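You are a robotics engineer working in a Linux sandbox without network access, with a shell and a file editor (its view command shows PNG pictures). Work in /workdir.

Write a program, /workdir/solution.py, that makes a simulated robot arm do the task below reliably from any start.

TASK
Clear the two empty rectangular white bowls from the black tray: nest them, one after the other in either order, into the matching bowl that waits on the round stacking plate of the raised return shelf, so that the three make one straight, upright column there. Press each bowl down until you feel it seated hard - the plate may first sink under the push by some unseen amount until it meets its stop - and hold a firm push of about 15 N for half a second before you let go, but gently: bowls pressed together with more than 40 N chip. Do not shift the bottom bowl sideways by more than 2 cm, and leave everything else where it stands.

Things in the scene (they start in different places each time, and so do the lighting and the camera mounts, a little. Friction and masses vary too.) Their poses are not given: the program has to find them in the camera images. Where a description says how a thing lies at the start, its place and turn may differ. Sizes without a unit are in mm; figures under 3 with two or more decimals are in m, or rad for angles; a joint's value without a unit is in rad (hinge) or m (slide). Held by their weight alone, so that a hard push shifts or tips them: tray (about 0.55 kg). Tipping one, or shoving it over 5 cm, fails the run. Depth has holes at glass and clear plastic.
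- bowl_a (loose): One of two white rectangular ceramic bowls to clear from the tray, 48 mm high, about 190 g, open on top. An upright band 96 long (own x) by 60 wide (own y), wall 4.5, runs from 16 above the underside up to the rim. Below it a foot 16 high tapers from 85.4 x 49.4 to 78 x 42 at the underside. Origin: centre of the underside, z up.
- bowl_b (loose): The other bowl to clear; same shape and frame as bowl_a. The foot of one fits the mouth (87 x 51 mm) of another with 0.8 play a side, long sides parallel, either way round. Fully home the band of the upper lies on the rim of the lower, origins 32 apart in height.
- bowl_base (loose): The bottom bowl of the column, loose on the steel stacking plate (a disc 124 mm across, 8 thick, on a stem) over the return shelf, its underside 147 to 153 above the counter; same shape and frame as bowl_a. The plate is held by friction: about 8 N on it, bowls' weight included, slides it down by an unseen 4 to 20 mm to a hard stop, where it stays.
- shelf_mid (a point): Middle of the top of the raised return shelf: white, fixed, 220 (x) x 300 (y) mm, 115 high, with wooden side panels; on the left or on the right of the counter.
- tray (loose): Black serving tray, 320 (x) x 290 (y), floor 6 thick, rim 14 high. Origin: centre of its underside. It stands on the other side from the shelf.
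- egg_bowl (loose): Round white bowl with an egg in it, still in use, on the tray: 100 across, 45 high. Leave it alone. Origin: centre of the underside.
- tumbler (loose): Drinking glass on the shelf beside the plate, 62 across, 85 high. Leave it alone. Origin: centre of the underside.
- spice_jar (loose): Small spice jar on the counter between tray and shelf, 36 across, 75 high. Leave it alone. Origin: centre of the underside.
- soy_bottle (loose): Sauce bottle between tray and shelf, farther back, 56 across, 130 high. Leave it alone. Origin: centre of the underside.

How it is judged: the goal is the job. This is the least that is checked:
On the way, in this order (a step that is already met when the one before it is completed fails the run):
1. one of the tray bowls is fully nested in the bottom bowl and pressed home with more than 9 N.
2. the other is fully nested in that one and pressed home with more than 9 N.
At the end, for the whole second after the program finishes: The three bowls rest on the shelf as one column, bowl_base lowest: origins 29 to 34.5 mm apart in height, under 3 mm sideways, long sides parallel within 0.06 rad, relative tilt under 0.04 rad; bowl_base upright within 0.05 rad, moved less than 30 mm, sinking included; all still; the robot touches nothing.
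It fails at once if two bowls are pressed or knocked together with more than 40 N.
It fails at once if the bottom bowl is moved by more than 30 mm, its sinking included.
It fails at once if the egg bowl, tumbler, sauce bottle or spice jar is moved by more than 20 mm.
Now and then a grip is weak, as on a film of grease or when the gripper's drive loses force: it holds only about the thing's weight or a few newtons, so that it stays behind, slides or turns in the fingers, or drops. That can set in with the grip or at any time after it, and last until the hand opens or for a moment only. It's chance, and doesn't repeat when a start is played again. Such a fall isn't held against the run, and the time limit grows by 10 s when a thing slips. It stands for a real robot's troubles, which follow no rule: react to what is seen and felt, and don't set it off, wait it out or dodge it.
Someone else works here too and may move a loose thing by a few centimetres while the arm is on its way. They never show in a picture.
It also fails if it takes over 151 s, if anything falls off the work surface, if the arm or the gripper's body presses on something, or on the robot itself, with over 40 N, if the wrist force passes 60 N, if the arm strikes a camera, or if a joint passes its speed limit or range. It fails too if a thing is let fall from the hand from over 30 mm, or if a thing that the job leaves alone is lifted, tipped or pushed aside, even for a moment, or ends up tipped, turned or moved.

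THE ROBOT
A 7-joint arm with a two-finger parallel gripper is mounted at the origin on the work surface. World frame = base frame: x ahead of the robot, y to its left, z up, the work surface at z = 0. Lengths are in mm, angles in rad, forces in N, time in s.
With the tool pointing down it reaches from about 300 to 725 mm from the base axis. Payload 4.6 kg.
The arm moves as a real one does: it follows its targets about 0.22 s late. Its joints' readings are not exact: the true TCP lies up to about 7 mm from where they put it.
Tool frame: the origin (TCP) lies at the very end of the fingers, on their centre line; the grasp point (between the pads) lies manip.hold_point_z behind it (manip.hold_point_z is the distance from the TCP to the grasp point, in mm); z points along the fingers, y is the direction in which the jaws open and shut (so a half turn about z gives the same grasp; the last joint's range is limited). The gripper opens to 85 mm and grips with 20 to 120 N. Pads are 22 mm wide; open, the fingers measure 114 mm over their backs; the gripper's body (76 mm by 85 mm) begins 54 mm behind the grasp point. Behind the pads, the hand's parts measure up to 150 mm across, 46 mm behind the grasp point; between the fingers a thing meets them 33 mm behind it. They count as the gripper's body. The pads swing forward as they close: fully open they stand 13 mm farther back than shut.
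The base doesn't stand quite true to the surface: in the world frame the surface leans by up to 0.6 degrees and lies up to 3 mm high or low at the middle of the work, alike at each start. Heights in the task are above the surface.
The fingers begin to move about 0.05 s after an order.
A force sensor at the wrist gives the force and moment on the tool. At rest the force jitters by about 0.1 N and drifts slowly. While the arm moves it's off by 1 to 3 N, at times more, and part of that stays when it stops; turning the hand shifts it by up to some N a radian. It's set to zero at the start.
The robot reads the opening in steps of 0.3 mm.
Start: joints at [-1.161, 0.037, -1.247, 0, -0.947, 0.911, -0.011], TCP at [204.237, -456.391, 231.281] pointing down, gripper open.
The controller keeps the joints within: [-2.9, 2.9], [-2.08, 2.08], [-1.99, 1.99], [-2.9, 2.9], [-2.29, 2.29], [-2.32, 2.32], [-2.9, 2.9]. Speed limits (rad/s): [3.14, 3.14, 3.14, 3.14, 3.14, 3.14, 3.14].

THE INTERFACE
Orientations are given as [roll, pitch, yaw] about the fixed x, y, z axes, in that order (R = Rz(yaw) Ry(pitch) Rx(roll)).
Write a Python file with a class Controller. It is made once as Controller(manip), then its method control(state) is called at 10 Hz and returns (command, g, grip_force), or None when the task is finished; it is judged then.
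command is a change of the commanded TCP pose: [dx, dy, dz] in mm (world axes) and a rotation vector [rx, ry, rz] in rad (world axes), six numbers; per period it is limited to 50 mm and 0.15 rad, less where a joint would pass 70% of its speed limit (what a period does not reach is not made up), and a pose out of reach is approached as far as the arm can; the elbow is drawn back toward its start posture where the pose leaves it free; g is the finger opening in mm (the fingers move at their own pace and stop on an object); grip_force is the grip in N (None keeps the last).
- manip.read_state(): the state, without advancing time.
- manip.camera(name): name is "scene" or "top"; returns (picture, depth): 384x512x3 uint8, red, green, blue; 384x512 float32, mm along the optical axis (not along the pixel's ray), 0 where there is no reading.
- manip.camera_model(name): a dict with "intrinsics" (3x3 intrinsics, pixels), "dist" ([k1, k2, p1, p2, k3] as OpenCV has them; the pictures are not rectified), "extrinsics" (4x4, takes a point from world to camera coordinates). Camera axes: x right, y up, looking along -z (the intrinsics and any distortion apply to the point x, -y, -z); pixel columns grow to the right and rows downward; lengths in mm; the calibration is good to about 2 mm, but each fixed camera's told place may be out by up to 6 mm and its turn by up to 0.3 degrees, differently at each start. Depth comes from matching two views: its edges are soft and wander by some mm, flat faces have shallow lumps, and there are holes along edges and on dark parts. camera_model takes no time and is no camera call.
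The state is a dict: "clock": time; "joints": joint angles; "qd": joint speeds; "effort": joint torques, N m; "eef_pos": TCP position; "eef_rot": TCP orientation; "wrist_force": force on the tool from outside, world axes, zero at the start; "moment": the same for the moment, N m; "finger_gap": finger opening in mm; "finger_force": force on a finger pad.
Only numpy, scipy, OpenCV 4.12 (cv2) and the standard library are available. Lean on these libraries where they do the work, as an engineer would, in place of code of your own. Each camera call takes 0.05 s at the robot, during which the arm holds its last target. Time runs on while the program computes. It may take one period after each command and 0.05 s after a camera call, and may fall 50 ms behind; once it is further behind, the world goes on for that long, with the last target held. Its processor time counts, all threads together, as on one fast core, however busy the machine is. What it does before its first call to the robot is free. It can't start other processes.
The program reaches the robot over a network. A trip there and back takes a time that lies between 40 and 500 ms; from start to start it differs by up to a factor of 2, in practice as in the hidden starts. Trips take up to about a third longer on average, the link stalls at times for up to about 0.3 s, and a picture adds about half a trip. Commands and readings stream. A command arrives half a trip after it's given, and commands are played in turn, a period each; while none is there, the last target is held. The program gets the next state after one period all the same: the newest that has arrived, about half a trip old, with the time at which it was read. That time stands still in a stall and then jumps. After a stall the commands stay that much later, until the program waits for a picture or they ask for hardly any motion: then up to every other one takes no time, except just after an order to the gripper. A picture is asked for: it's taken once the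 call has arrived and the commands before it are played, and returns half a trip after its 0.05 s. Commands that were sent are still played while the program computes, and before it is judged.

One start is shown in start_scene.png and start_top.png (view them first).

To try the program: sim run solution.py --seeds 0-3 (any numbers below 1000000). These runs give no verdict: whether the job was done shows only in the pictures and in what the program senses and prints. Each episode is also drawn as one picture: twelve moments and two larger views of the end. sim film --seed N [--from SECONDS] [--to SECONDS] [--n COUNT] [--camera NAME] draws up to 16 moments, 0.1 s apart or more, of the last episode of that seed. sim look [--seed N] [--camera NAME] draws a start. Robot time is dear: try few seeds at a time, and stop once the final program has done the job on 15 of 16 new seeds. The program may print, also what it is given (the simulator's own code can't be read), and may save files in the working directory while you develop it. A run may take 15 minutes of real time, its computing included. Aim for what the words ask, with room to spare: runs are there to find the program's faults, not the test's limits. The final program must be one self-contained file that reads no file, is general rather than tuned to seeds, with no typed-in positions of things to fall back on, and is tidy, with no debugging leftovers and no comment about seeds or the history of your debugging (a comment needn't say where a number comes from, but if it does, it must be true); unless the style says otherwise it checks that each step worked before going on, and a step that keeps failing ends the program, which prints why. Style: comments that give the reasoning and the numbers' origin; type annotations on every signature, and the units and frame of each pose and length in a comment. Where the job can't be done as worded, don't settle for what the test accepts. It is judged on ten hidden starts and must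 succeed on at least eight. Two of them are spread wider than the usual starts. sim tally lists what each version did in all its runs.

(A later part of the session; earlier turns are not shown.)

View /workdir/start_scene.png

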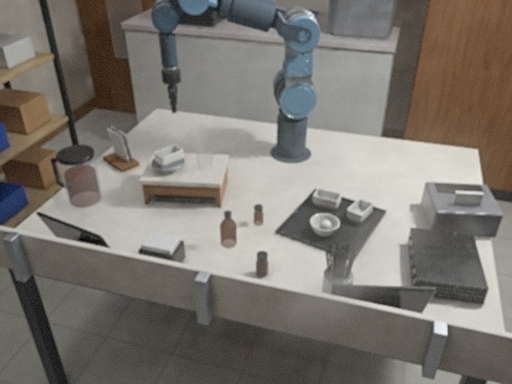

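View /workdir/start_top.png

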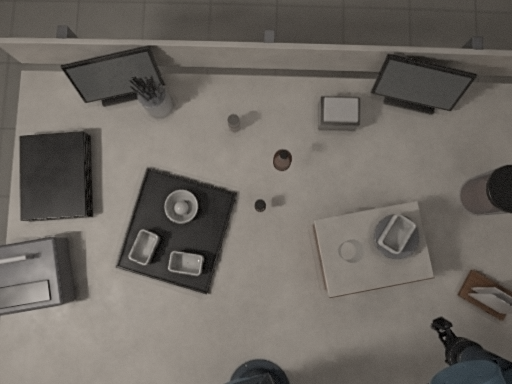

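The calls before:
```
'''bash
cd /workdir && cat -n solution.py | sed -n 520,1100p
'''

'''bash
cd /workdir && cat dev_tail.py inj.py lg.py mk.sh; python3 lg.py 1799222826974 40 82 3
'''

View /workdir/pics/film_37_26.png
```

```text
   520	        return float(self.wrenches[-1][2] - self.zero[2])
   521	
   522	    def step(self, pose: Pose) -> Steps:
   523	        """Command a pose for one period. The jaws close further if the bowl has gone."""
   524	        if self.holding and self.state["finger_gap"] < WIDTH - 6:
   525	            self.holding = False
   526	            raise Retry("the bowl slipped out of the fingers")
   527	        rotation = pose.rotation()
   528	        command = np.r_[pose.xyz - self.pose.xyz,
   529	                        Rotation.from_matrix(rotation @ self.rotation.T).as_rotvec()]
   530	        self.pose, self.rotation = pose, rotation
   531	        yield command
   532	
   533	    def wait(self, seconds: float) -> Steps:
   534	        """Hold the target."""
   535	        for _ in range(round(seconds / PERIOD)):
   536	            yield from self.step(self.pose)
   537	
   538	    def move(self, *poses: Pose, speed: float, bow: float = 0.0) -> Steps:
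   539	        """Go through poses at a peak speed in mm/s, on arcs about the base axis.
   540	
   541	        Each leg begins in the last quarter of the one before, which rounds the corners.
   542	        The leg that swings farthest is bowed outward by `bow` mm.
   543	        """
   544	        nodes = np.array([(np.hypot(*p.xyz[:2]), azimuth(p.xyz), p.xyz[2], p.yaw, p.lean)
   545	                          for p in (self.pose, *poses)])
   546	        legs = np.diff(nodes, axis=0)
   547	        bows = bow * np.eye(len(legs))[np.abs(legs[:, 1]).argmax()]
   548	        lengths = np.linalg.norm(
   549	            np.c_[legs[:, 0], legs[:, 1] * nodes[1:, 0], legs[:, 2], 3 * bows], axis=1)
   550	        turns = np.maximum(np.linalg.norm(legs[:, 3:], axis=1), np.abs(legs[:, 1]))
   551	        # A smoothstep peaks at 1.5 times its mean speed; 1 m/s^2 is gentle on a weak grip.
   552	        times = np.max([1.5 * lengths / speed, 1.5 * turns / TURN,
   553	                        np.sqrt(6 * lengths / 1000)], 0) + 0.01
   554	        overlaps = 0.25 * np.minimum(times[:-1], times[1:])
   555	        starts = np.r_[0, np.cumsum(times[:-1] - overlaps)]
   556	        for tick in range(1, int(np.ceil((starts[-1] + times[-1]) / PERIOD)) + 1):
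   557	            done = np.clip((tick * PERIOD - starts) / times, 0, 1)
   558	            progress = done ** 2 * (3 - 2 * done)
   559	            reach, heading, z, yaw, lean = nodes[0] + progress @ legs
   560	            reach += bows @ np.sin(np.pi * progress)
   561	            yield from self.step(Pose(np.r_[turn2d(heading)[:, 0] * reach, z], yaw, lean))
   562	
   563	    def travel(self, goal: Pose, bow: float = 0.0) -> Steps:
   564	        """Go up, across at the travel height (bowed outward by `bow` mm), and down to `goal`."""
   565	        yield from self.move(self.pose.at_height(TRAVEL_Z), goal.at_height(TRAVEL_Z), goal,
   566	                             speed=CARRY if self.holding else FAST, bow=bow)
   567	
   568	    def resync(self) -> None:
   569	        """At rest, adopt the reading as the target: motion cut off at a limit is not made up."""
   570	        self.pose = replace(self.pose, xyz=np.array(self.state["eef_pos"]))
   571	        self.rotation, self.sag = self.read_rotation(), 0.0
   572	
   573	    def miss(self) -> float:
   574	        """Distance (mm) of the reading from the target; a free arm rests within 0.4."""
   575	        return float(np.linalg.norm(self.state["eef_pos"] - self.pose.xyz))
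   576	
   577	    def ready_to_touch(self, pose: Pose) -> Steps:
   578	        """Come to rest at `pose`, which is meant to be in free space, and zero the force there."""
   579	        for _ in range(3):
   580	            before = np.mean(self.wrenches, 0)[2]
   581	            yield from self.move(pose, speed=NEAR)
   582	            for _ in range(20):
   583	                yield from self.wait(PERIOD)
   584	                if max(np.linalg.norm(place - pose.xyz) for place in self.places) < 0.8:
   585	                    break
   586	            yield from self.wait(0.3)
   587	            self.zero = np.mean(self.wrenches, 0)
   588	            if self.zero[2] > before + TOUCH + 1:
   589	                yield from self.move(pose.at_height(self.z + 2), speed=NEAR)
   590	                raise Retry("met something above the expected height")
   591	            if self.miss() < 0.8:
   592	                self.sag = self.state["eef_pos"][2] - pose.xyz[2]
   593	                return
   594	            self.resync()
   595	        raise GiveUp("the arm does not reach its pose")
   596	
   597	    @property
   598	    def stiffness(self) -> float:
   599	        """Downward stiffness, N/mm. The fall with reach fits presses at 490 to 715 mm."""
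   600	        return STIFFNESS * (560 / float(np.hypot(*self.pose.xyz[:2]))) ** 1.5
   601	
   602	    def creep(self, lead: float) -> Steps:
   603	        """Go down for one period, at most 6 mm/s and `lead` mm ahead of the last reading."""
   604	        z = self.pose.xyz[2]
   605	        yield from self.step(self.pose.at_height(float(np.clip(self.z - lead, z - 0.6, z))))
   606	
   607	    def feel_down(self, floor: float, lead: float, force: float) -> Steps:
   608	        """Creep down until `force` (N) is felt (returns True) or to world z `floor` (False)."""
   609	        for _ in range(500):
   610	            if self.push > force or self.z < floor:
   611	                return self.z >= floor
   612	            yield from self.creep(lead)
   613	        raise GiveUp("the arm does not go down")
   614	
   615	    def lean_on(self) -> Steps:
   616	        """Rest lightly on what was just touched; returns the wrench under that load.
   617	
   618	        Also returns how far (mm) the thing gave way meanwhile.
   619	        """
   620	        touched = lowest = self.z
   621	        loaded = [self.wrenches[-1]]
   622	        yield from self.step(self.pose.at_height(touched - 7.0 / self.stiffness))
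   623	        for _ in range(11):
   624	            lowest = min(lowest, self.z)
   625	            if self.push > TOUCH:  # a plate that gives way soon takes the load off
   626	                loaded.append(self.wrenches[-1])
   627	            yield from self.wait(PERIOD)
   628	        return np.mean(loaded, 0) - self.zero, touched - lowest
   629	
   630	    def press(self, floor: float) -> Steps:
   631	        """Press down and hold PUSH; returns False if it gives way down to world z `floor`."""
   632	        for _ in range(8):
   633	            # 10 N is clear of the 8 N at which the plate slides, so this ends at its stop.
   634	            if self.push < 10:
   635	                if not (yield from self.feel_down(floor, PEAK / self.stiffness, 10.0)):
   636	                    return False
   637	                # The orders under way will add force; draw back to the lead that PUSH needs.
   638	                target = self.z - 0.75 * PUSH / self.stiffness
   639	            else:
   640	                target = self.pose.xyz[2] - (PUSH - self.push) / self.stiffness
   641	            yield from self.step(self.pose.at_height(target))
   642	            yield from self.wait(1.0)  # the answer to that order is in by then
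   643	            since = self.state["clock"]
   644	            while abs(self.push - PUSH) < PUSH_BAND:
   645	                if self.state["clock"] - since >= HOLD:
   646	                    return self.z >= floor
   647	                yield from self.wait(PERIOD)
   648	        return False
   649	
   650	    def grip(self) -> Steps:
   651	        """Close on a bowl; check that the jaws stop at its width and squeeze as ordered."""
   652	        for _ in range(3):
   653	            self.jaws = CLOSED
   654	            for _ in range(25):
   655	                yield from self.wait(PERIOD)
   656	                if self.state["finger_gap"] < WIDTH + 2:
   657	                    break
   658	            yield from self.wait(0.3)
   659	            if abs(self.state["finger_gap"] - WIDTH) > 4:
   660	                raise Retry(f"the jaws stopped at {self.state['finger_gap']:.0f} mm")
   661	            if self.state["finger_force"] > 0.7 * GRIP:
   662	                self.holding = True
   663	                return
   664	            yield from self.release()
   665	        raise Retry("the jaws do not squeeze")
   666	
   667	    def grip_in_place(self, pose: Pose) -> Steps:
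   668	        """Grip a bowl that rests in the column. `push` then counts its weight as well."""
   669	        yield from self.ready_to_touch(pose)
   670	        self.zero[2] -= WEIGHT
   671	        yield from self.grip()
   672	
   673	    def release(self) -> Steps:
   674	        """Take any load off, open, and wait until the jaws are clear."""
   675	        self.holding = False
   676	        if self.push > TOUCH and self.miss() < 5:
   677	            yield from self.step(self.pose.at_height(self.z))
   678	            yield from self.wait(0.2)
   679	        self.jaws = self.opening
   680	        for _ in range(25):
   681	            if self.state["finger_gap"] > self.opening - 2:
   682	                return
   683	            yield from self.wait(PERIOD)
   684	        raise GiveUp("the jaws do not open")
   685	
   686	
   687	# ======================================== The job ========================================
   688	
   689	class HandEye:
   690	    """The top camera's offset (seen less world x, y; mm) over the counter.
   691	
   692	    A camera that is told a little off in place, height and turn shifts, scales and turns
   693	    the plan. With points as complex numbers that is a straight line, fixed by two samples.
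   694	    """
   695	
   696	    def __init__(self) -> None:
   697	        self.samples: list[tuple[complex, complex]] = []  # world place and the offset there
   698	
   699	    def add(self, xy: Array, offset: Array) -> None:
   700	        """Take in the offset measured on the leaning hand at world x, y."""
   701	        place = complex(*xy)
   702	        # Against 24 bowls set down, the leaning hand showed 2 mm too near the base.
   703	        self.samples.append((place, complex(*offset) + 2.0 * place / abs(place)))
   704	
   705	    def offset(self, xy: Array) -> Array:
   706	        """The offset at seen x, y."""
   707	        (a, at_a), (b, at_b) = self.samples
   708	        # The added 80 mm keeps two samples that lie close together from giving a wild slope.
   709	        slope = (at_b - at_a) * np.conj(b - a) / (abs(b - a) ** 2 + 80.0 ** 2)
   710	        value = (at_a + at_b) / 2 + slope * (complex(*xy) - (a + b) / 2)
   711	        return np.array([value.real, value.imag])
   712	
   713	
   714	@dataclass
   715	class Placed:
   716	    """What the hand felt of a bowl that it seated and let go."""
   717	    xy: Array      # where it held the bowl's centre, world frame, mm
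   718	    rim: float     # world z of the bowl's rim, mm
   719	    pressed: bool  # whether the full push was reached and held
   720	
   721	
   722	class Controller:
   723	    """Runs the job as a generator that yields one command per period."""
   724	
   725	    def __init__(self, manip: Any) -> None:
   726	        self.manip = manip
   727	        self.top_camera = Camera(manip.camera_model("top"))
   728	        self.scene_camera = Camera(manip.camera_model("scene"))
   729	        self.arm = Arm(manip.read_state())
   730	        self.hand_eye = HandEye()
   731	        self.trim = np.zeros(2)   # further offset at the column, learnt from the first bowl, mm
   732	        self.view: TopView        # the last survey
   733	        self.scene: Array         # the scene camera's grey picture at that survey
   734	        self.column: Bowl         # the uppermost bowl known to be home
   735	        self.placed: Placed | None = None  # a bowl seated on that one but not counted yet
   736	        self.stacked = 0          # bowls counted as home
   737	        self.sunk = False         # whether the plate may have used up some of its travel
   738	        self.alarms: list[Array] = []  # seen x, y (mm) of bowls that seemed to have moved
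   739	        self.job = self.run()
   740	
   741	    def control(self, state: dict[str, Any]) -> tuple[Array, float, float] | None:
   742	        """One period: the motion command (mm, rad; world axes), the opening (mm), the grip (N)."""
   743	        self.arm.update(state)
   744	        try:
   745	            return next(self.job), self.arm.jaws, GRIP
   746	        except GiveUp as reason:
   747	            self.say(f"giving up: {reason}")
   748	        except StopIteration:
   749	            self.say("done: three bowls stand in one column")
   750	        return None
   751	
   752	    def say(self, message: str) -> None:
   753	        """Print a line with the robot's time."""
   754	        print(f"{self.arm.state['clock']:6.1f} s  {message}")
   755	
   756	    # ---- Looking ----
   757	
   758	    def picture(self, name: str) -> Steps:
   759	        """Let the arm come to rest (it lags by 0.22 s); returns a picture and its depth."""
   760	        yield from self.arm.wait(0.4)
   761	        images = self.manip.camera(name)
   762	        self.arm.update(self.manip.read_state())
   763	        if self.arm.miss() > 0.8 and np.abs(self.arm.state["qd"]).max() < 0.02:
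   764	            self.arm.resync()
   765	        return images
   766	
   767	    def look(self, expected: Bowl | None) -> Steps:
   768	        """Take both cameras' pictures from where the arm is; returns the bowls in sight."""
   769	        top = yield from self.picture("top")
   770	        self.scene = grey_of(self.manip.camera("scene")[0])
   771	        self.view = TopView(self.top_camera, *top)
   772	        return self.view.bowls(expected)
   773	
   774	    def survey(self, expected: Bowl | None) -> Steps:
   775	        """Swing the arm out of the cameras' way and look; returns the bowls in sight."""
   776	        heading = azimuth(self.arm.pose.xyz)
   777	        # To the nearer side. If it is there already, that look was no use: try the other.
   778	        heading = np.copysign(PARK_BEARING, heading * (PARK_BEARING - 0.02 - abs(heading)))
   779	        park = Pose(np.r_[PARK_REACH * turn2d(heading)[:, 0], TRAVEL_Z], heading)
   780	        yield from self.arm.travel(park)
   781	        return (yield from self.look(expected))
   782	
   783	    def calibrate(self, target: Array, z: float) -> Steps:
   784	        """Measure the top camera's offset near `target` (seen x, y), the TCP at world z (mm)."""
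   785	        for higher in (0.0, 20.0, 40.0):  # another height brings another background
   786	            yield from self.arm.travel(self.view.showing_pose(target, z + higher))
   787	            picture, _ = yield from self.picture("top")
   788	            tcp = np.array(self.arm.state["eef_pos"])
   789	            offset, score = locate_hand(self.top_camera, grey_of(picture), tcp,
< truncated lines 271-301 >
...ist[Bowl]:
   821	        """The clearest of the bowls off the plate, no more than are still to be stacked."""
   822	        return [bowl for bowl in bowls if not bowl.on_plate][:2 - self.stacked]
   823	
   824	    # ---- Handling ----
   825	
   826	    def choose(self, bowls: list[Bowl]) -> tuple[Bowl, float]:
   827	        """The loose bowl with most room for the fingers, and where in tool x (mm) to grip it."""
   828	        options = []
   829	        for rough in self.loose(bowls):
   830	            if REACH[0] - 20 < np.linalg.norm(rough.xy) < REACH[1] + 20:  # seen may be 20 out
   831	                bowl = self.view.refine(rough, rough.rim)
   832	                bowl.yaw = self.pose_over(bowl, 0.0, 0.0).yaw  # so that bowl x is tool x
   833	                for along in (0.0, -8.0, 8.0, -16.0, 16.0, -24.0, 24.0):
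   834	                    # A gap of 24 leaves 4.5 mm on each side of a finger. Off the middle a weak
   835	                    # grip lets the bowl turn, so that is only done for want of room.
   836	                    gap = self.view.flank_gap(bowl, along)
   837	                    options.append((min(gap, 24.0) + 0.01 * gap - 0.2 * abs(along), bowl, along))
   838	        if not options:
   839	            raise Retry("no loose bowl stands upright within reach")
   840	        _, bowl, along = max(options, key=lambda option: option[0])
   841	        return bowl, along
   842	
   843	    def pick(self, bowl: Bowl, along: float) -> Steps:
   844	        """Grip a bowl across its band, `along` mm out in tool x."""
   845	        arm = self.arm
   846	        grasp = self.pose_over(bowl, along, bowl.rim - GRASP_DEPTH)
   847	        # In a narrow gap the finger goes down its middle, but 3.5 mm (three times the usual
   848	        # aiming error) clear of the bowl.
   849	        clearance = (self.view.flank_gap(bowl, along) - FINGER_THICKNESS) / 2
   850	        arm.jaws = arm.opening = min(OPEN, WIDTH + 2 * max(clearance, 3.5))
   851	        yield from arm.travel(grasp.at_height(bowl.rim + 50))
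   852	        if not (yield from self.still_there(bowl)):
   853	            raise Retry("the bowl seems to have been moved")
   854	        # The tips creep past the height of the rims, where they could land on one (the egg
   855	        # bowl's is 3 lower). Only the wrist's 60 N is at stake here, so the lead is longer,
   856	        # and a touch must show above the 3 N by which motion upsets the sensor.
   857	        arm.zero = arm.wrenches[-1].copy()
   858	        tips_at_rim = bowl.rim - np.interp(arm.opening, *TIP_SETBACK)
   859	        yield from arm.move(grasp.at_height(tips_at_rim + 2), speed=NEAR)
   860	        if (yield from arm.feel_down(tips_at_rim - 3.5, 1.5 * PEAK / arm.stiffness, 2 * TOUCH)):
   861	            raise Retry("a finger landed on something")
   862	        yield from arm.move(grasp, speed=NEAR)
   863	        yield from arm.wait(0.3)
   864	        yield from arm.grip()
   865	        arm.opening = OPEN
   866	
   867	    def carry_over(self, along: float) -> Steps:
   868	        """Bring the held bowl over the column, and see that the column has stayed put."""
   869	        for _ in range(3):
   870	            # High enough for a bowl that has slid down in the fingers to clear the rim.
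   871	            goal = self.pose_over(self.column, along, self.column.rim + HANG + 40)
   872	            yield from self.arm.travel(
   873	                goal, self.view.clearest_bow(self.arm.pose.xyz[:2], goal.xyz[:2]))
   874	            if (yield from self.still_there(self.column)):
   875	                return
   876	            self.say("the column seems to have been moved")
   877	            top = self.top_of_column((yield from self.survey(self.column)))
   878	            if top:
   879	                self.column = self.view.refine(top, self.column.rim)
   880	        raise GiveUp("the column does not stay put")
   881	
   882	    @property
   883	    def seat(self) -> float:
   884	        """World z (mm) of the TCP when the held bowl is home in the column."""
   885	        return self.column.rim + HANG - FOOT
   886	
   887	    def lower_column(self, sink: float) -> None:
   888	        """Note that the plate went down by `sink` mm. After the first bowl it is at its stop."""
   889	        if self.stacked == 0:
   890	            self.sunk = True
   891	            self.column.rim -= sink
   892	            self.column.level -= sink
   893	
   894	    def way_in(self, wrench: Array, along: float) -> Array:
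   895	        """From the wrench of a foot that is caught, the shift (world x, y; mm) that frees it."""
   896	        force, moment = np.split(wrench, 2)
   897	        sideways = np.linalg.norm(force[:2])
   898	        if sideways > 0.5 * force[2]:  # on the taper, which pushes toward the middle
   899	            return 2.5 * force[:2] / sideways
   900	        # On the rim: the foot bears with the edge that overhangs the mouth. Solve
   901	        # moment = lever x force for the lever's x, y, its depth being that of the underside.
   902	        lever = (np.array([-moment[1], moment[0]]) - (SENSOR_TO_TCP + HANG) * force[:2]) / force[2]
   903	        axes = turn2d(self.arm.pose.yaw)
   904	        edge = (lever @ axes + [along, 0.0]) / SOLE  # +-1 at the underside's edges
   905	        way = -np.sign(edge) * (np.abs(edge) >= min(0.7, 0.8 * np.abs(edge).max()))
   906	        # A foot on the rim is at least 4.5 mm off, so this step cannot overshoot.
   907	        return axes @ (4.5 * way / np.linalg.norm(way))
   908	
   909	    def insert(self, along: float, doubt: float) -> Steps:
   910	        """Feel the held bowl into the column, whose height is good to `doubt` mm.
   911	
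   912	        Returns whether the foot went in, so that the bowl can be pressed.
   913	        """
   914	        arm = self.arm
   915	        pose = self.pose_over(self.column, along, self.seat + FOOT + doubt)
   916	        yield from arm.ready_to_touch(pose)
   917	        for last in (False, False, False, True):
   918	            # A plate that has not sunk yet gives way for at least SINK_MIN, which allows haste.
   919	            lead = PEAK / arm.stiffness + (0.0 if self.sunk else SINK_MIN / 2)
   920	            if not (yield from arm.feel_down(self.seat - doubt - 2, lead, TOUCH)):
   921	                # The grip is too weak for the touch to be felt. Pressing deals with that only
   922	                # once the plate is at its stop; before that, it takes a look.
   923	                return self.stacked > 0
   924	            touched, force = arm.z, arm.wrenches[-1][:3] - arm.zero[:3]
   925	            # The rim stops the foot 16 above its seat; the taper pushes it sideways.
   926	            if touched - self.seat < FOOT / 2 + 1 and np.linalg.norm(force[:2]) < 0.6 * force[2]:
   927	                return True
   928	            self.say(f"the foot is caught {touched - self.seat:.1f} mm above its seat")
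   929	            wrench, sink = yield from arm.lean_on()
   930	            self.lower_column(sink)
   931	            if last:
   932	                break
   933	            shift, free = self.way_in(wrench, along), arm.zero
   934	            yield from arm.move(arm.pose.at_height(arm.z + 2), speed=NEAR)
   935	            yield from arm.ready_to_touch(replace(arm.pose, xyz=arm.pose.xyz + np.r_[shift, 0.0]))
   936	            # A bowl that has slid down in the fingers also stops early, but in the mouth, and
   937	            # the shift then drags the column: 75 N mm or more in trials, against 25 of drift.
   938	            if np.linalg.norm((arm.zero - free)[3:5]) > 50:
   939	                self.say("the foot is in the mouth: the bowl hangs low in the fingers")
   940	                break
   941	        return False
   942	
   943	    def press_home(self, along: float) -> Steps:
   944	        """Press the held bowl, whose foot is in the mouth, home, and note what was felt."""
   945	        arm, touched = self.arm, self.arm.z
   946	        if self.stacked == 0:
   947	            # The plate sinking and the fingers sliding feel alike; `review` tells them apart.
   948	            pressed = yield from arm.press(touched - SINK_MAX - 3)
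   949	            self.lower_column(touched - arm.z)
   950	        else:
   951	            # The plate is at its stop, so going below the seat means that the fingers slide.
   952	            for last in (False, False, True):
   953	                pressed = yield from arm.press(self.seat - 4)
   954	                if pressed or last:
   955	                    break
   956	                self.say("the fingers slide on the bowl; gripping anew")
   957	                yield from arm.release()
   958	                yield from arm.grip_in_place(arm.pose.at_height(self.seat))
   959	        self.say(f"push {arm.push:.1f} N after giving way by {touched - arm.z:.1f} mm")
   960	        xy = arm.state["eef_pos"][:2] - along * turn2d(arm.pose.yaw)[:, 0]
   961	        self.placed = Placed(xy, arm.z + GRASP_DEPTH, pressed)
   962	
   963	    def stack_loose(self, bowls: list[Bowl]) -> Steps:
   964	        """Take one of the loose bowls to the column and press it home."""
   965	        bowl, along = self.choose(bowls)
   966	        yield from self.pick(bowl, along)
   967	        yield from self.carry_over(along)
   968	        # The plate's height is told to 3 mm and the arm adds its own error; later it is felt.
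   969	        if (yield from self.insert(along, 3.0 if self.stacked else 7.0)):
   970	            yield from self.press_home(along)
   971	
   972	    def stack_again(self, top: Bowl) -> Steps:
   973	        """Grip a bowl that lies on the column, seat it if it is perched, and press it home."""
   974	        arm = self.arm
   975	        above_seat = top.level - self.column.level - PITCH
   976	        # A perched bowl, with one edge on the rim, stands at least FOOT / 2 too high. For
   977	        # the first bowl that means nothing after a press, as the plate's sinking is unknown.
   978	        if above_seat < FOOT / 3 or (self.placed and self.stacked == 0):
   979	            self.lower_column(-above_seat)
   980	            self.column.xy, self.column.yaw = top.xy, top.yaw
   981	            arm.jaws = arm.opening = OPEN
   982	            yield from arm.travel(self.pose_over(top, 0.0, top.rim + 10))
   983	            yield from arm.grip_in_place(arm.pose.at_height(self.seat))
   984	        else:
   985	            self.sunk, self.placed = True, None
   986	            yield from self.pick(top, 0.0)
   987	            yield from arm.move(arm.pose.at_height(self.seat + FOOT + 7), speed=NEAR)
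   988	            if not (yield from self.insert(0.0, 7.0)):
   989	                return
   990	        yield from self.press_home(0.0)
   991	
   992	    def review(self, bowls: list[Bowl]) -> Bowl | None:
   993	        """Bring the column up to date; returns a bowl that lies on it but is not pressed home."""
   994	        top, placed = self.top_of_column(bowls), self.placed
   995	        if not top:
   996	            raise Retry("no upright bowl shows on the plate")
   997	        rise = top.level - self.column.level  # agreed with the felt rise to about 3 mm in trials
   998	        # A push through sliding fingers is felt only once their tips land on the bowl below,
   999	        # after 13 mm. The bowl then stands that much higher than the hand felt it.
  1000	        if placed and placed.pressed and abs(rise - PITCH) < 5.5:
  1001	            # The felt height is the finer one, unless the bowl had slid down in the hand.
  1002	            rim = self.column.rim + PITCH
  1003	            self.column = self.view.refine(top, placed.rim if placed.rim < rim + 6 else rim)
  1004	            self.stacked, self.placed = self.stacked + 1, None
  1005	            self.say(f"bowl {self.stacked} is home")
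  1006	            # The jaws centre a bowl across, so what is left there is the camera's offset.
  1007	            # Lengthwise it may as well be how the bowl sat in the hand: half is taken.
  1008	            left = self.pose_over(self.column, 0.0, 0.0).xyz[:2] - placed.xy
  1009	            axes = turn2d(self.column.yaw)
  1010	            self.trim += axes @ (left @ axes * [0.5, 1.0])
  1011	            return None
  1012	        if rise > 7:  # a bowl adds at least PITCH - SINK_MAX = 12 mm
  1013	            self.say("the top bowl is not known to be pressed home")
  1014	            return self.view.refine(top, self.column.rim + rise)
  1015	        self.placed = None
  1016	        if rise < -2.5:  # something fell on the plate and pushed it down
  1017	            self.lower_column(-rise)
  1018	        self.column = self.view.refine(top, self.column.rim)
  1019	        return None
  1020	
  1021	    def begin(self) -> Steps:
  1022	        """Find the three bowls and calibrate near the shelf and near the tray; returns them."""
  1023	        for attempt in range(3):
  1024	            bowls = yield from (self.survey(None) if attempt else self.look(None))
  1025	            base = [bowl for bowl in bowls if bowl.on_plate]
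  1026	            if base and self.loose(bowls):
  1027	                break
  1028	        else:
  1029	            raise GiveUp("the bowls cannot be found")
  1030	        self.column = self.view.refine(base[0], PLATE_TOP + HEIGHT)
  1031	        # Near the working heights, but well clear of the base bowl and of the 130 mm bottle.
  1032	        yield from self.calibrate(self.column.xy, self.column.rim + 55)
  1033	        yield from self.calibrate(np.mean([bowl.xy for bowl in self.loose(bowls)], 0), 170.0)
  1034	        return bowls
  1035	
  1036	    def run(self) -> Steps:
  1037	        """The whole job: act, let go, look, until two bowls are counted as home."""
  1038	        bowls = yield from self.begin()
  1039	        tries = 0
  1040	        while tries < 6:
  1041	            try:
  1042	                unpressed = None
  1043	                if bowls is None:
  1044	                    bowls, stacked = (yield from self.survey(self.column)), self.stacked
  1045	                    unpressed = self.review(bowls)
  1046	                    if self.stacked == 2:
  1047	                        return
  1048	                    if self.stacked > stacked:
  1049	                        tries = 0
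  1050	                if unpressed:
  1051	                    yield from self.stack_again(unpressed)
  1052	                else:
  1053	                    yield from self.stack_loose(bowls)
  1054	            except Retry as reason:
  1055	                self.say(str(reason))
  1056	            yield from self.arm.release()
  1057	            bowls, tries = None, tries + 1
  1058	        yield from self.arm.move(self.arm.pose.at_height(TRAVEL_Z), speed=NEAR)
  1059	        raise GiveUp("six tries in a row did not get a bowl home")
```

```text

# ---------------- development wrapper ----------------
import pickle, time
np.set_printoptions(precision=2,suppress=True,linewidth=160)
_Base=Controller
_b=TopView.bowls
def _bowls(s,e):
    r=_b(s,e); print('      bowls',[(*map(int,b.xy),round(float(b.yaw),2),round(b.rim),round(b.level,1)) for b in r]); return r
TopView.bowls=_bowls
class _M:
    def __init__(s,m): s.m=m; s.pics=[]
    def __getattr__(s,k): return getattr(s.m,k)
    def camera(s,n):
        r=s.m.camera(n); s.pics.append((n,r,s.m.read_state())); return r
class Controller(_Base):
    def __init__(s,m):
        s.log=[]; s.ev=[]; super().__init__(_M(m))
    def control(s,st):
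        r=super().control(st); s.log.append((s.arm.pose.xyz.copy(),s.arm.zero.copy(),s.arm.jaws,st))
        if r is None or (st['clock']>200 and not hasattr(s,'dumped')):
            s.dumped=1; n='/workdir/data/r_%d.pkl'%(time.time()*1000); print('      ',n)
            pickle.dump(dict(log=s.log,ev=s.ev,pics=s.manip.pics,top=s.manip.camera_model('top'),scene=s.manip.camera_model('scene')),open(n,'wb'))
        return r
    def choose(s,b):
        r=super().choose(b); print('      choose',r[0].xy,round(r[0].yaw,2),r[1],'gap',s.view.flank_gap(*r)); s.last=r; return r
    def press_home(s,al):
        e=s.arm.z-(s.column.rim+HANG-FOOT); r=yield from super().press_home(al); a=s.arm
        print('      touch above seat %.1f  r %.0f peak %.1f model %.1f'%(e,np.hypot(*a.pose.xyz[:2]),max(l[3]['wrist_force'][2]-l[1][2] for l in s.log[-60:]),a.stiffness)); return r
    def review(s,b):
        p=s.placed; c=replace(s.column); tr=s.trim.copy(); t=s.top_of_column(b); r=super().review(b)
        if t and (p or r):
            n=r or s.column; ax=turn2d(s.pose_over(n,0,0).yaw)
            print('      rise-32 %.1f'%(t.level-c.level-32),'resid',(n.xy-s.hand_eye.offset(n.xy)-tr-p.xy)@ax if p else None,'column moved',(n.xy-c.xy)@ax,'dyaw %.3f'%((n.yaw-c.yaw+1.57)%np.pi-1.57))
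        return r

# ---------------- fault injection ----------------
_Dev=Controller
class Controller(_Dev):
    n=0; k=0; tick=None
    def control(s,st):
        r=super().control(st)
        if r is None: return r
        a=s.arm
        if MODE in('drop','drophover') and s.n==WHICH and s.tick is None and a.holding:
            p=st['eef_pos']; dist=np.linalg.norm(p[:2]-s.column.xy)
            if (MODE=='drop' and p[2]>280 and dist<DIST) or (MODE=='drophover' and dist<20 and p[2]<s.column.rim+HANG+30): s.tick=0; print('INJECT drop',st['clock'],p)
        if s.tick is not None and s.tick<3: s.tick+=1; return r[0],66.,r[2]
        return r
    def pick(s,b,al):
        s.n+=1
        if MODE=='slid' and s.n==WHICH:
            yield from super().pick(replace(b,rim=b.rim+11),al); print('INJECT shallow')
        else: yield from super().pick(b,al)
    def insert(s,al,d):
        s.k+=1
        if MODE=='off' and s.k<3: s.trim+=np.array([(5.,-5.),(-3.,7.5)][s.k-1]); print('INJECT off')
        return (yield from super().insert(al,d))
import pickle,sys,numpy as np
np.set_printoptions(precision=2,suppress=True,linewidth=200)
d=pickle.load(open('data/r_%s.pkl'%sys.argv[1],'rb')); k=int(sys.argv[4]) if len(sys.argv)>4 else 1
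for p,z,j,st in d['log'][::k]:
    if float(sys.argv[2])<=st['clock']<=float(sys.argv[3]): print('%.2f'%st['clock'],p,st['eef_pos']-p,st['wrist_force']-z[:3],(st['moment']*1000-z[3:]).round(),j,round(st['finger_gap'],1),round(st['finger_force']),'%.3f'%abs(st['qd']).max())
cat solution.py dev_tail.py > dev.py
40.23 [624.4  349.38 195.93] [0.12 0.09 2.28] [-0.23 -0.92  4.94] [-304.   80.    1.] 40.0 59.3 44 0.011
40.52 [624.4  349.38 194.97] [0.12 0.09 2.28] [ 0.08 -0.73  5.07] [-311.   44.   -1.] 40.0 59.3 44 0.009
40.83 [624.4  349.38 194.12] [0.12 0.09 2.28] [ 0.45 -1.01  4.97] [-319.   18.   -9.] 40.0 59.3 44 0.010
41.12 [624.4  349.38 193.14] [0.11 0.1  2.28] [ 0.65 -1.08  5.2 ] [-347.  -29.  -16.] 40.0 59.3 44 0.008
41.42 [624.4  349.38 192.29] [0.11 0.1  2.28] [ 0.62 -0.83  4.88] [-333.  -52.   -7.] 40.0 59.3 44 0.010
41.73 [624.4  349.38 191.32] [0.1  0.11 2.28] [ 0.79 -0.9   4.92] [-334.  -56.    7.] 40.0 59.3 44 0.009
42.02 [624.4  349.38 190.45] [0.1  0.1  2.28] [ 0.83 -0.95  4.79] [-344.  -80.   13.] 40.0 59.3 44 0.011
42.33 [624.4  349.38 189.5 ] [0.1  0.1  2.28] [ 0.81 -1.2   5.25] [-348.  -96.   13.] 40.0 59.3 44 0.010
42.62 [624.4  349.38 188.61] [0.07 0.13 2.28] [ 0.34 -0.95  4.79] [-335.  -96.   26.] 40.0 59.3 44 0.008
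42.92 [624.4  349.38 187.68] [0.07 0.13 2.28] [ 0.93 -0.86  5.13] [-348.  -94.   11.] 40.0 59.3 44 0.011
43.23 [624.4  349.38 188.59] [0.15 0.17 1.15] [-0.97 -2.61 12.91] [-856.  143.   -6.] 40.0 59.3 45 0.007
43.52 [624.4  349.38 188.59] [0.29 0.25 1.07] [-1.82 -3.7  19.9 ] [-1215.   343.   -23.] 40.0 59.3 46 0.010
43.83 [624.4  349.38 188.59] [0.32 0.26 1.08] [-1.32 -2.98 18.12] [-1051.   301.   -10.] 40.0 59.3 46 0.002
44.12 [624.4  349.38 188.59] [0.26 0.23 1.09] [ 0.31 -2.11 13.36] [-835.   23.    6.] 40.0 59.3 45 0.001
44.42 [624.4  349.38 188.41] [0.24 0.22 1.28] [ 0.97 -1.63 12.37] [-740. -133.   -1.] 40.0 59.3 45 0.001
44.73 [624.4  349.38 188.41] [0.22 0.2  1.28] [ 1.5  -1.39 12.66] [-674. -223.   13.] 40.0 59.3 45 0.001
45.02 [624.4  349.38 188.41] [0.23 0.21 1.27] [ 1.32 -1.31 14.82] [-704. -196.   18.] 40.0 59.3 45 0.001
45.33 [624.4  349.38 188.41] [0.23 0.21 1.27] [ 1.14 -1.4  14.39] [-707. -184.   17.] 40.0 59.3 45 0.001
45.62 [624.4  349.38 188.41] [0.22 0.21 1.27] [ 1.47 -1.26 14.07] [-686. -201.    8.] 40.0 59.3 45 0.001
45.92 [624.4  349.38 188.41] [0.22 0.2  1.28] [ 1.5  -1.41 13.48] [-657. -196.    7.] 40.0 59.3 45 0.001
46.22 [624.4  349.38 189.42] [0.22 0.2  0.28] [ 1.44 -1.11 13.73] [-662. -213.   21.] 40.0 59.3 45 0.002
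46.52 [624.4  349.38 189.42] [0.24 0.21 0.29] [ 0.61 -1.79 11.75] [-727.  -58.    9.] 76.0 59.3 45 0.006
46.83 [624.4  349.38 189.42] [ 0.06  0.14 -0.13] [ 0.13 -0.06  1.81] [-3. -3. -8.] 76.0 71.0 0 0.009
47.12 [624.4  349.38 222.41] [ -0.05   0.08 -32.96] [-0.04 -0.05  1.75] [1. 1. 5.] 76.0 76.1 0 0.003
47.42 [624.4  349.38 277.84] [ -0.18   0.01 -87.86] [ 0.18 -0.3   1.47] [ 0.  5. -0.] 76.0 76.1 0 0.040
47.73 [583.8  376.21 295.  ] [ 40.58 -26.74 -88.37] [0.57 0.1  0.35] [-6.  3.  9.] 76.0 76.1 0 0.294
48.02 [481.25 426.54 295.  ] [143.88 -76.66 -41.99] [ 0.35 -0.12  1.46] [ -6. -10.   5.] 76.0 76.1 0 0.713
48.33 [356.02 458.63 295.  ] [252.94 -97.44  -5.64] [1.26 0.39 0.92] [-37. -34.  -5.] 76.0 76.1 0 0.428
48.62 [252.25 462.18 295.  ] [281.84 -57.17   1.21] [ 0.38 -0.71  2.35] [-14. -26.  -2.] 76.0 76.1 0 0.924
48.92 [204.86 456.49 295.  ] [212.37  -8.49   2.04] [-0.83  0.07  0.91] [15. -4.  7.] 76.0 76.1 0 0.822
49.23 [204.24 456.38 295.  ] [96.31  7.52  1.89] [-1.21  0.15  2.14] [25. 44. -2.] 76.0 76.1 0 0.585
49.52 [206.3  455.78 295.  ] [18.43  4.09  1.44] [-0.58 -0.42  1.17] [-10.  60.   6.] 76.0 76.1 0 0.263
51.48 [238.59 444.97 295.  ] [-34.3   11.5    0.15] [-0.08 -0.37  1.65] [ 8. -3.  5.] 76.0 76.1 0 0.002
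51.78 [302.02 416.17 295.  ] [-96.41  39.83   0.34] [-0.59 -0.25  1.65] [13. 37. -7.] 76.0 76.1 0 0.060
52.08 [383.43 361.6  295.  ] [-152.58   86.32    0.22] [-0.7   0.94  1.99] [24. 33. -7.] 76.0 76.1 0 0.293
52.38 [466.45 276.45 295.  ] [-179.09  147.51    0.18] [-0.44  0.2   1.59] [ 24.  17. -16.] 76.0 76.1 0 0.499
52.68 [534.12 163.42 295.  ] [-169.15  212.82    0.16] [-0.91  0.65  1.38] [31. 12. -8.] 76.0 76.1 0 0.654
52.98 [573.9   33.86 295.  ] [-125.54  264.92    0.14] [-0.99 -1.12  1.23] [ 15. -15.  11.] 76.0 76.1 0 0.752
53.28 [582.35 -95.05 295.  ] [-61.85 287.28   0.11] [ 0.24  1.19 -0.35] [ 23. -30. -10.] 76.0 76.1 0 0.795
53.58 [ 566.68 -205.64  295.  ] [  0.67 271.58   0.08] [ 0.23 -0.24  1.42] [ -6. -27.   2.] 76.0 76.1 0 0.780
53.88 [ 542.11 -284.21  295.  ] [ 40.93 223.72   0.07] [ 0.72 -1.43  2.47] [-16. -31.  -3.] 76.0 76.1 0 0.711
54.18 [ 526.03 -321.75  280.59] [ 46.35 142.13  14.47] [1.66 0.35 2.27] [-34. -21.   3.] 76.0 76.1 0 0.578
54.48 [ 525.01 -323.92  214.93] [23.85 57.81 80.13] [-0.13  0.21  1.93] [-49.  -4.   2.] 76.0 76.1 0 0.392
54.78 [ 525.01 -323.92  139.72] [  5.4   10.4  145.55] [ 0.5  -0.53  1.93] [-41.  31.   4.] 76.0 76.1 0 0.262
55.08 [ 525.01 -323.92  104.  ] [  1.5    0.12 126.99] [-0.46 -0.73  1.65] [-19.  13.  13.] 76.0 76.1 0 0.550
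55.38 [ 525.01 -323.92  104.  ] [ 0.45 -0.1  53.82] [-0.05 -0.67  2.23] [-16.   8.  -3.] 76.0 76.1 0 0.417
56.27 [ 525.01 -323.92   93.47] [ 0.23 -0.09 10.96] [-0.18 -0.07 -0.13] [-19.   6. -15.] 76.0 76.1 0 0.003
56.57 [ 525.01 -323.92   60.01] [ 0.08  0.01 44.26] [-0.19 -0.06  0.13] [-17.  12.   7.] 76.0 76.1 0 0.001
56.87 [ 525.01 -323.92   45.88] [-0.38  0.3  50.73] [-0.02  0.22  0.49] [-14.  11. -11.] 76.0 76.1 0 0.108
57.17 [ 525.01 -323.92   45.88] [-0.05  0.19 21.95] [-0.58  0.06 -0.52] [-6.  6. -2.] 76.0 76.1 0 0.151
57.47 [ 525.01 -323.92   45.88] [-0.04  0.19  2.68] [ 0.11 -0.15 -0.1 ] [ 3. 10. -8.] 76.0 76.1 0 0.038
57.77 [ 525.01 -323.92   44.08] [ 0.46 -0.11  2.4 ] [-0.34 -0.39 -0.05] [ 2. -1.  5.] 76.0 76.1 0 0.007
58.07 [ 525.01 -323.92   43.14] [-0.02  0.18  2.68] [-0.49 -0.29  0.07] [-12.  -3.  -1.] 76.0 76.1 0 0.008
58.37 [ 525.01 -323.92   42.11] [0.17 0.06 2.68] [-0.24 -0.01 -0.18] [-0.  1. -9.] 76.0 76.1 0 0.010
58.67 [ 525.01 -323.92   41.08] [0.25 0.02 2.68] [-0.26  0.16  0.01] [-20.   3.  12.] 76.0 76.1 0 0.008
58.97 [ 525.01 -323.92   39.94] [0.11 0.11 2.68] [ 0.03 -0.12 -0.07] [ -5.  -0. -16.] 76.0 76.1 0 0.009
59.27 [ 525.01 -323.92   38.89] [0.07 0.12 2.68] [-0.02 -0.4  -0.11] [-16.  -1.  -5.] 76.0 76.1 0 0.007
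59.57 [ 525.01 -323.92   34.88] [0.08 0.13 5.57] [-0.16 -0.24 -0.02] [-15.  -7. -18.] 76.0 76.1 0 0.008
59.87 [ 525.01 -323.92   30.  ] [0.07 0.13 9.36] [ 0.22 -0.01  0.13] [ 1.  4. -8.] 76.0 76.1 0 0.008
60.17 [ 525.01 -323.92   30.  ] [-0.31  0.37  6.21] [-0.23 -0.27 -0.36] [-18.   8. -11.] 40.0 76.1 0 0.040
60.47 [ 525.01 -323.92   30.  ] [-0.13  0.25  0.72] [0.14 0.14 0.09] [ -7. -13. -19.] 40.0 76.1 0 0.009
60.77 [ 525.01 -323.92   30.  ] [0.26 0.02 0.59] [-1.64  0.89 10.89] [ 70. 278.  -7.] 40.0 59.3 42 0.001
61.07 [ 525.01 -323.92   34.66] [ 0.26  0.   -4.07] [-2.52  1.45 11.99] [191. 492.  -2.] 40.0 59.3 42 0.001
61.37 [ 525.01 -323.92   92.22] [  0.36  -0.05 -61.62] [-2.76  1.63 12.21] [251. 537.   0.] 40.0 59.3 42 0.002
61.67 [ 525.01 -323.92  182.61] [  -0.16    0.29 -150.05] [-0.32  0.26 -2.87] [ -7. -15.  -6.] 40.0 59.3 43 0.090
61.97 [ 525.34 -323.52  264.  ] [   0.16   -0.52 -185.6 ] [-0.21 -0.12 -2.1 ] [ 0. -8. -2.] 40.0 59.3 43 0.341
62.27 [ 541.68 -303.32  295.  ] [ -15.34  -21.24 -133.38] [-0.5   0.3  -1.46] [-13.  -7. -15.] 40.0 59.3 43 0.578
62.57 [ 575.69 -254.76  295.  ] [-49.73 -69.32 -48.83] [ 0.51  0.05 -2.07] [-37.   1. -19.] 40.0 59.3 43 0.587
62.87 [ 615.95 -180.29  295.  ] [ -78.61 -128.92   -4.83] [-1.01  0.45 -1.55] [-46.  27.   6.] 40.0 59.5 19 0.213
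63.17 [650.77 -84.54 295.  ] [ -82.88 -181.94   -0.19] [ 0.43 -0.6  -1.56] [-35.  -1.   2.] 40.0 59.0 52 0.352
63.47 [671.13  24.01 295.  ] [ -64.04 -222.42    0.16] [-0.91 -0.67 -1.62] [-28. -19. -14.] 40.0 59.0 52 0.463
63.77 [673.31 133.52 295.  ] [ -29.61 -241.34    0.16] [-0.68  1.05 -1.41] [-26. -23. -14.] 40.0 59.0 52 0.528
64.07 [660.26 230.97 295.  ] [   7.58 -233.11    0.16] [-0.56  1.08 -0.59] [ -5. -37.  -3.] 40.0 59.0 52 0.549
64.37 [640.75 304.55 295.  ] [  33.6  -197.03    0.15] [-0.12 -0.07 -2.54] [  9. -29.  -9.] 40.0 59.0 52 0.519
64.67 [626.41 344.63 295.  ] [  38.15 -136.38    0.15] [-0.39  0.93 -1.49] [ 23. -22.  -3.] 40.0 59.0 52 0.443
64.97 [624.48 349.49 280.6 ] [ 21.46 -61.7   14.52] [-0.97 -0.06 -1.27] [42. -6. -7.] 40.0 59.0 52 0.319
65.27 [624.48 349.49 277.42] [  5.53 -13.81  17.68] [-1.04  0.38 -2.11] [41.  4. -8.] 40.0 59.0 52 0.160
65.57 [624.82 348.67 273.37] [ 0.45 -0.27 11.96] [-0.89 -0.01 -1.91] [  3.   2. -11.] 40.0 59.0 52 0.294
66.46 [627.24 342.62 243.52] [-2.7   7.05 34.14] [-0.71  0.06 -1.56] [ -1. -12. -24.] 40.0 59.0 52 0.001
66.76 [627.48 341.99 240.42] [-2.76  7.7  34.09] [-0.03 -0.05 -0.99] [ 24.  11. -29.] 40.0 59.0 52 0.230
67.06 [627.48 341.99 240.42] [-1.09  2.91 10.51] [-0.28 -0.31 -2.02] [ -0. -17. -10.] 40.0 59.0 52 0.292
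67.36 [627.48 341.99 240.42] [-0.04  0.58  1.23] [-0.66 -0.31  4.41] [-170.   38.  -28.] 40.0 59.0 53 0.044
67.66 [627.48 341.99 240.42] [0.18 0.21 1.16] [-0.12  0.58  5.34] [-75. -66. -23.] 40.0 59.0 53 0.027
67.96 [627.48 341.99 240.42] [0.18 0.21 1.16] [0.01 0.32 5.73] [-70. -94. -15.] 40.0 59.0 53 0.019
68.26 [627.48 341.99 240.42] [0.19 0.2  1.16] [-0.11  0.15  5.7 ] [-80. -88.  -3.] 40.0 59.0 53 0.014
68.56 [627.48 341.99 240.42] [0.17 0.21 1.15] [-0.1   0.47  5.82] [-72. -89.   2.] 40.0 59.0 53 0.011
68.86 [627.48 341.99 240.42] [0.18 0.2  1.15] [-0.04  0.4   5.56] [-82. -97. -14.] 40.0 59.0 53 0.008
69.16 [627.48 341.99 243.3 ] [ 0.18  0.2  -1.73] [ 0.22 -0.03 -0.14] [ 8.  2. -2.] 76.0 59.0 53 0.006
69.46 [627.48 341.99 243.3 ] [ 0.28  0.26 -1.65] [-0.94 -0.49 -3.85] [  3. 243.  -7.] 76.0 59.0 52 0.027
69.76 [627.48 341.99 247.56] [-0.16  0.02 -4.5 ] [-0.16 -0.31 -5.58] [79. 96. -3.] 76.0 76.1 0 0.016
70.06 [627.48 341.99 284.19] [  0.04   0.06 -40.73] [-0.36 -0.28 -5.86] [66. 96.  3.] 76.0 76.1 0 0.003
70.36 [592.44 366.34 295.  ] [ 34.99 -24.37 -48.14] [-0.56 -0.89 -6.42] [ 64.  84. -20.] 76.0 76.1 0 0.198
70.66 [493.56 418.67 295.  ] [134.37 -76.4  -19.16] [-0.31 -0.41 -6.47] [87. 74. -1.] 76.0 76.1 0 0.502
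70.96 [368.19 455.23 295.  ] [235.07 -95.3   -1.3 ] [ 0.65 -1.19 -6.13] [62. 48. 14.] 76.0 76.1 0 0.668
71.26 [260.38 462.13 295.  ] [258.76 -53.54   1.59] [ 0.55 -0.51 -4.41] [86. 65.  0.] 76.0 76.1 0 0.917
71.56 [206.23 456.7  295.  ] [192.67  -6.61   1.98] [ 0.38 -0.61 -6.27] [108. 105.  -8.] 76.0 76.1 0 0.771
71.86 [204.24 456.38 295.  ] [81.67  6.67  1.75] [-0.61 -0.03 -5.61] [ 89. 131.   8.] 76.0 76.1 0 0.536
72.15 [207.31 456.85 295.  ] [12.65  2.06  1.25] [-0.83 -0.56 -5.61] [ 76. 160.   3.] 76.0 76.1 0 0.204
74.17 [254.23 461.4  295.  ] [-49.92  -4.89   0.23] [-0.12 -0.5  -5.74] [84. 94. 13.] 76.0 76.1 0 0.001
74.47 [343.9  457.58 295.  ] [-137.23   -0.47    0.64] [-0.47 -0.22 -5.59] [ 75. 135. -17.] 76.0 76.1 0 0.078
74.78 [453.56 431.54 295.  ] [-210.75   29.46    0.49] [-1.06 -0.73 -6.56] [ 92. 137.   2.] 76.0 76.1 0 0.339
75.08 [554.21 385.91 295.  ] [-231.83   74.44    0.69] [-1.04 -0.49 -5.09] [ 96. 116.  -6.] 76.0 76.1 0 0.548
75.38 [618.48 344.24 295.  ] [-190.69   96.29    0.85] [-1.25 -0.14 -6.61] [91. 87. -1.] 76.0 76.1 0 0.727
75.67 [630.55 335.15 307.82] [-98.99  64.15 -12.04] [-0.69 -0.52 -6.08] [ 85.  73. -11.] 76.0 76.1 0 0.819
75.97 [630.55 335.15 315.95] [-25.55  19.97 -20.62] [-0.14 -0.16 -6.07] [ 62.  55. -18.] 76.0 76.1 0 0.639
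76.28 [630.55 335.15 315.95] [ -1.42   1.44 -12.15] [-0.21 -0.61 -6.24] [ 79.  85. -17.] 76.0 76.1 0 0.976
77.17 [630.55 335.15 294.88] [-0.03 -0.43 21.04] [ 0.26 -0.1   0.05] [-11.  -7.  -6.] 76.0 76.1 0 0.002
77.47 [630.55 335.15 263.08] [ 0.38  0.15 52.73] [ 0.04 -0.01  0.11] [ 1. -7. -4.] 76.0 76.1 0 0.310
77.77 [630.55 335.15 257.83] [ 0.82  0.44 43.49] [0.42 0.5  0.38] [-5. -4.  4.] 76.0 76.1 0 0.705
78.07 [630.55 335.15 257.83] [ 0.35  0.21 13.36] [ 0.21 -0.05  0.15] [-15.  -1.   4.] 76.0 76.1 0 0.394
78.37 [630.55 335.15 256.81] [-0.04  0.02  2.33] [-0.25  0.14 -0.04] [ -9.  -5. -11.] 76.0 76.1 0 0.093
78.67 [630.55 335.15 255.01] [-0.25 -0.1   3.2 ] [ 0.33 -0.2   0.14] [-1. -0.  6.] 76.0 76.1 0 0.062
78.97 [630.55 335.15 253.94] [-0.19 -0.06  3.27] [-0.08  0.13  0.19] [-17.  -4.  -4.] 76.0 76.1 0 0.051
79.27 [630.55 335.15 252.24] [-0.2  -0.02  3.27] [ 0.1  -0.14  0.25] [-2. -3. -6.] 76.0 76.1 0 0.041
79.57 [630.55 335.15 251.03] [-0.2  -0.    3.27] [-0.18  0.12  0.24] [-20.  -4.  -0.] 76.0 76.1 0 0.034
79.87 [630.55 335.15 249.7 ] [0.   0.1  3.27] [ 0.11 -0.15  0.28] [-1.  4. -8.] 76.0 76.1 0 0.031
80.17 [630.55 335.15 241.95] [-0.15  0.02  9.2 ] [ 0.07 -0.09  0.32] [-3. -8. -4.] 76.0 76.1 0 0.026
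80.47 [630.55 335.15 241.95] [-0.14  0.02  7.78] [0.   0.16 0.52] [-7. 16.  2.] 76.0 76.1 0 0.055
80.77 [630.55 335.15 241.95] [-0.3  -0.    1.26] [-0.25  0.    0.28] [ 7. -1. -5.] 40.0 76.1 0 0.048
81.07 [630.55 335.15 241.95] [-0.33 -0.01  0.07] [ 0.18 -0.26  0.07] [-7. -1. -9.] 40.0 64.3 0 0.015
81.37 [630.55 335.15 241.95] [-0.33 -0.02  0.2 ] [ 0.18 -0.22  0.12] [ 12. -15. -10.] 40.0 40.0 0 0.011
81.67 [630.55 335.15 241.95] [-0.25  0.02  0.08] [ 0.04 -0.17  0.02] [-11. -10.  -2.] 76.0 40.0 0 0.007
81.97 [630.55 335.15 241.95] [-0.23  0.04  0.07] [ 0.05 -0.37  0.27] [-4. -5. -4.] 76.0 52.1 0 0.006
```

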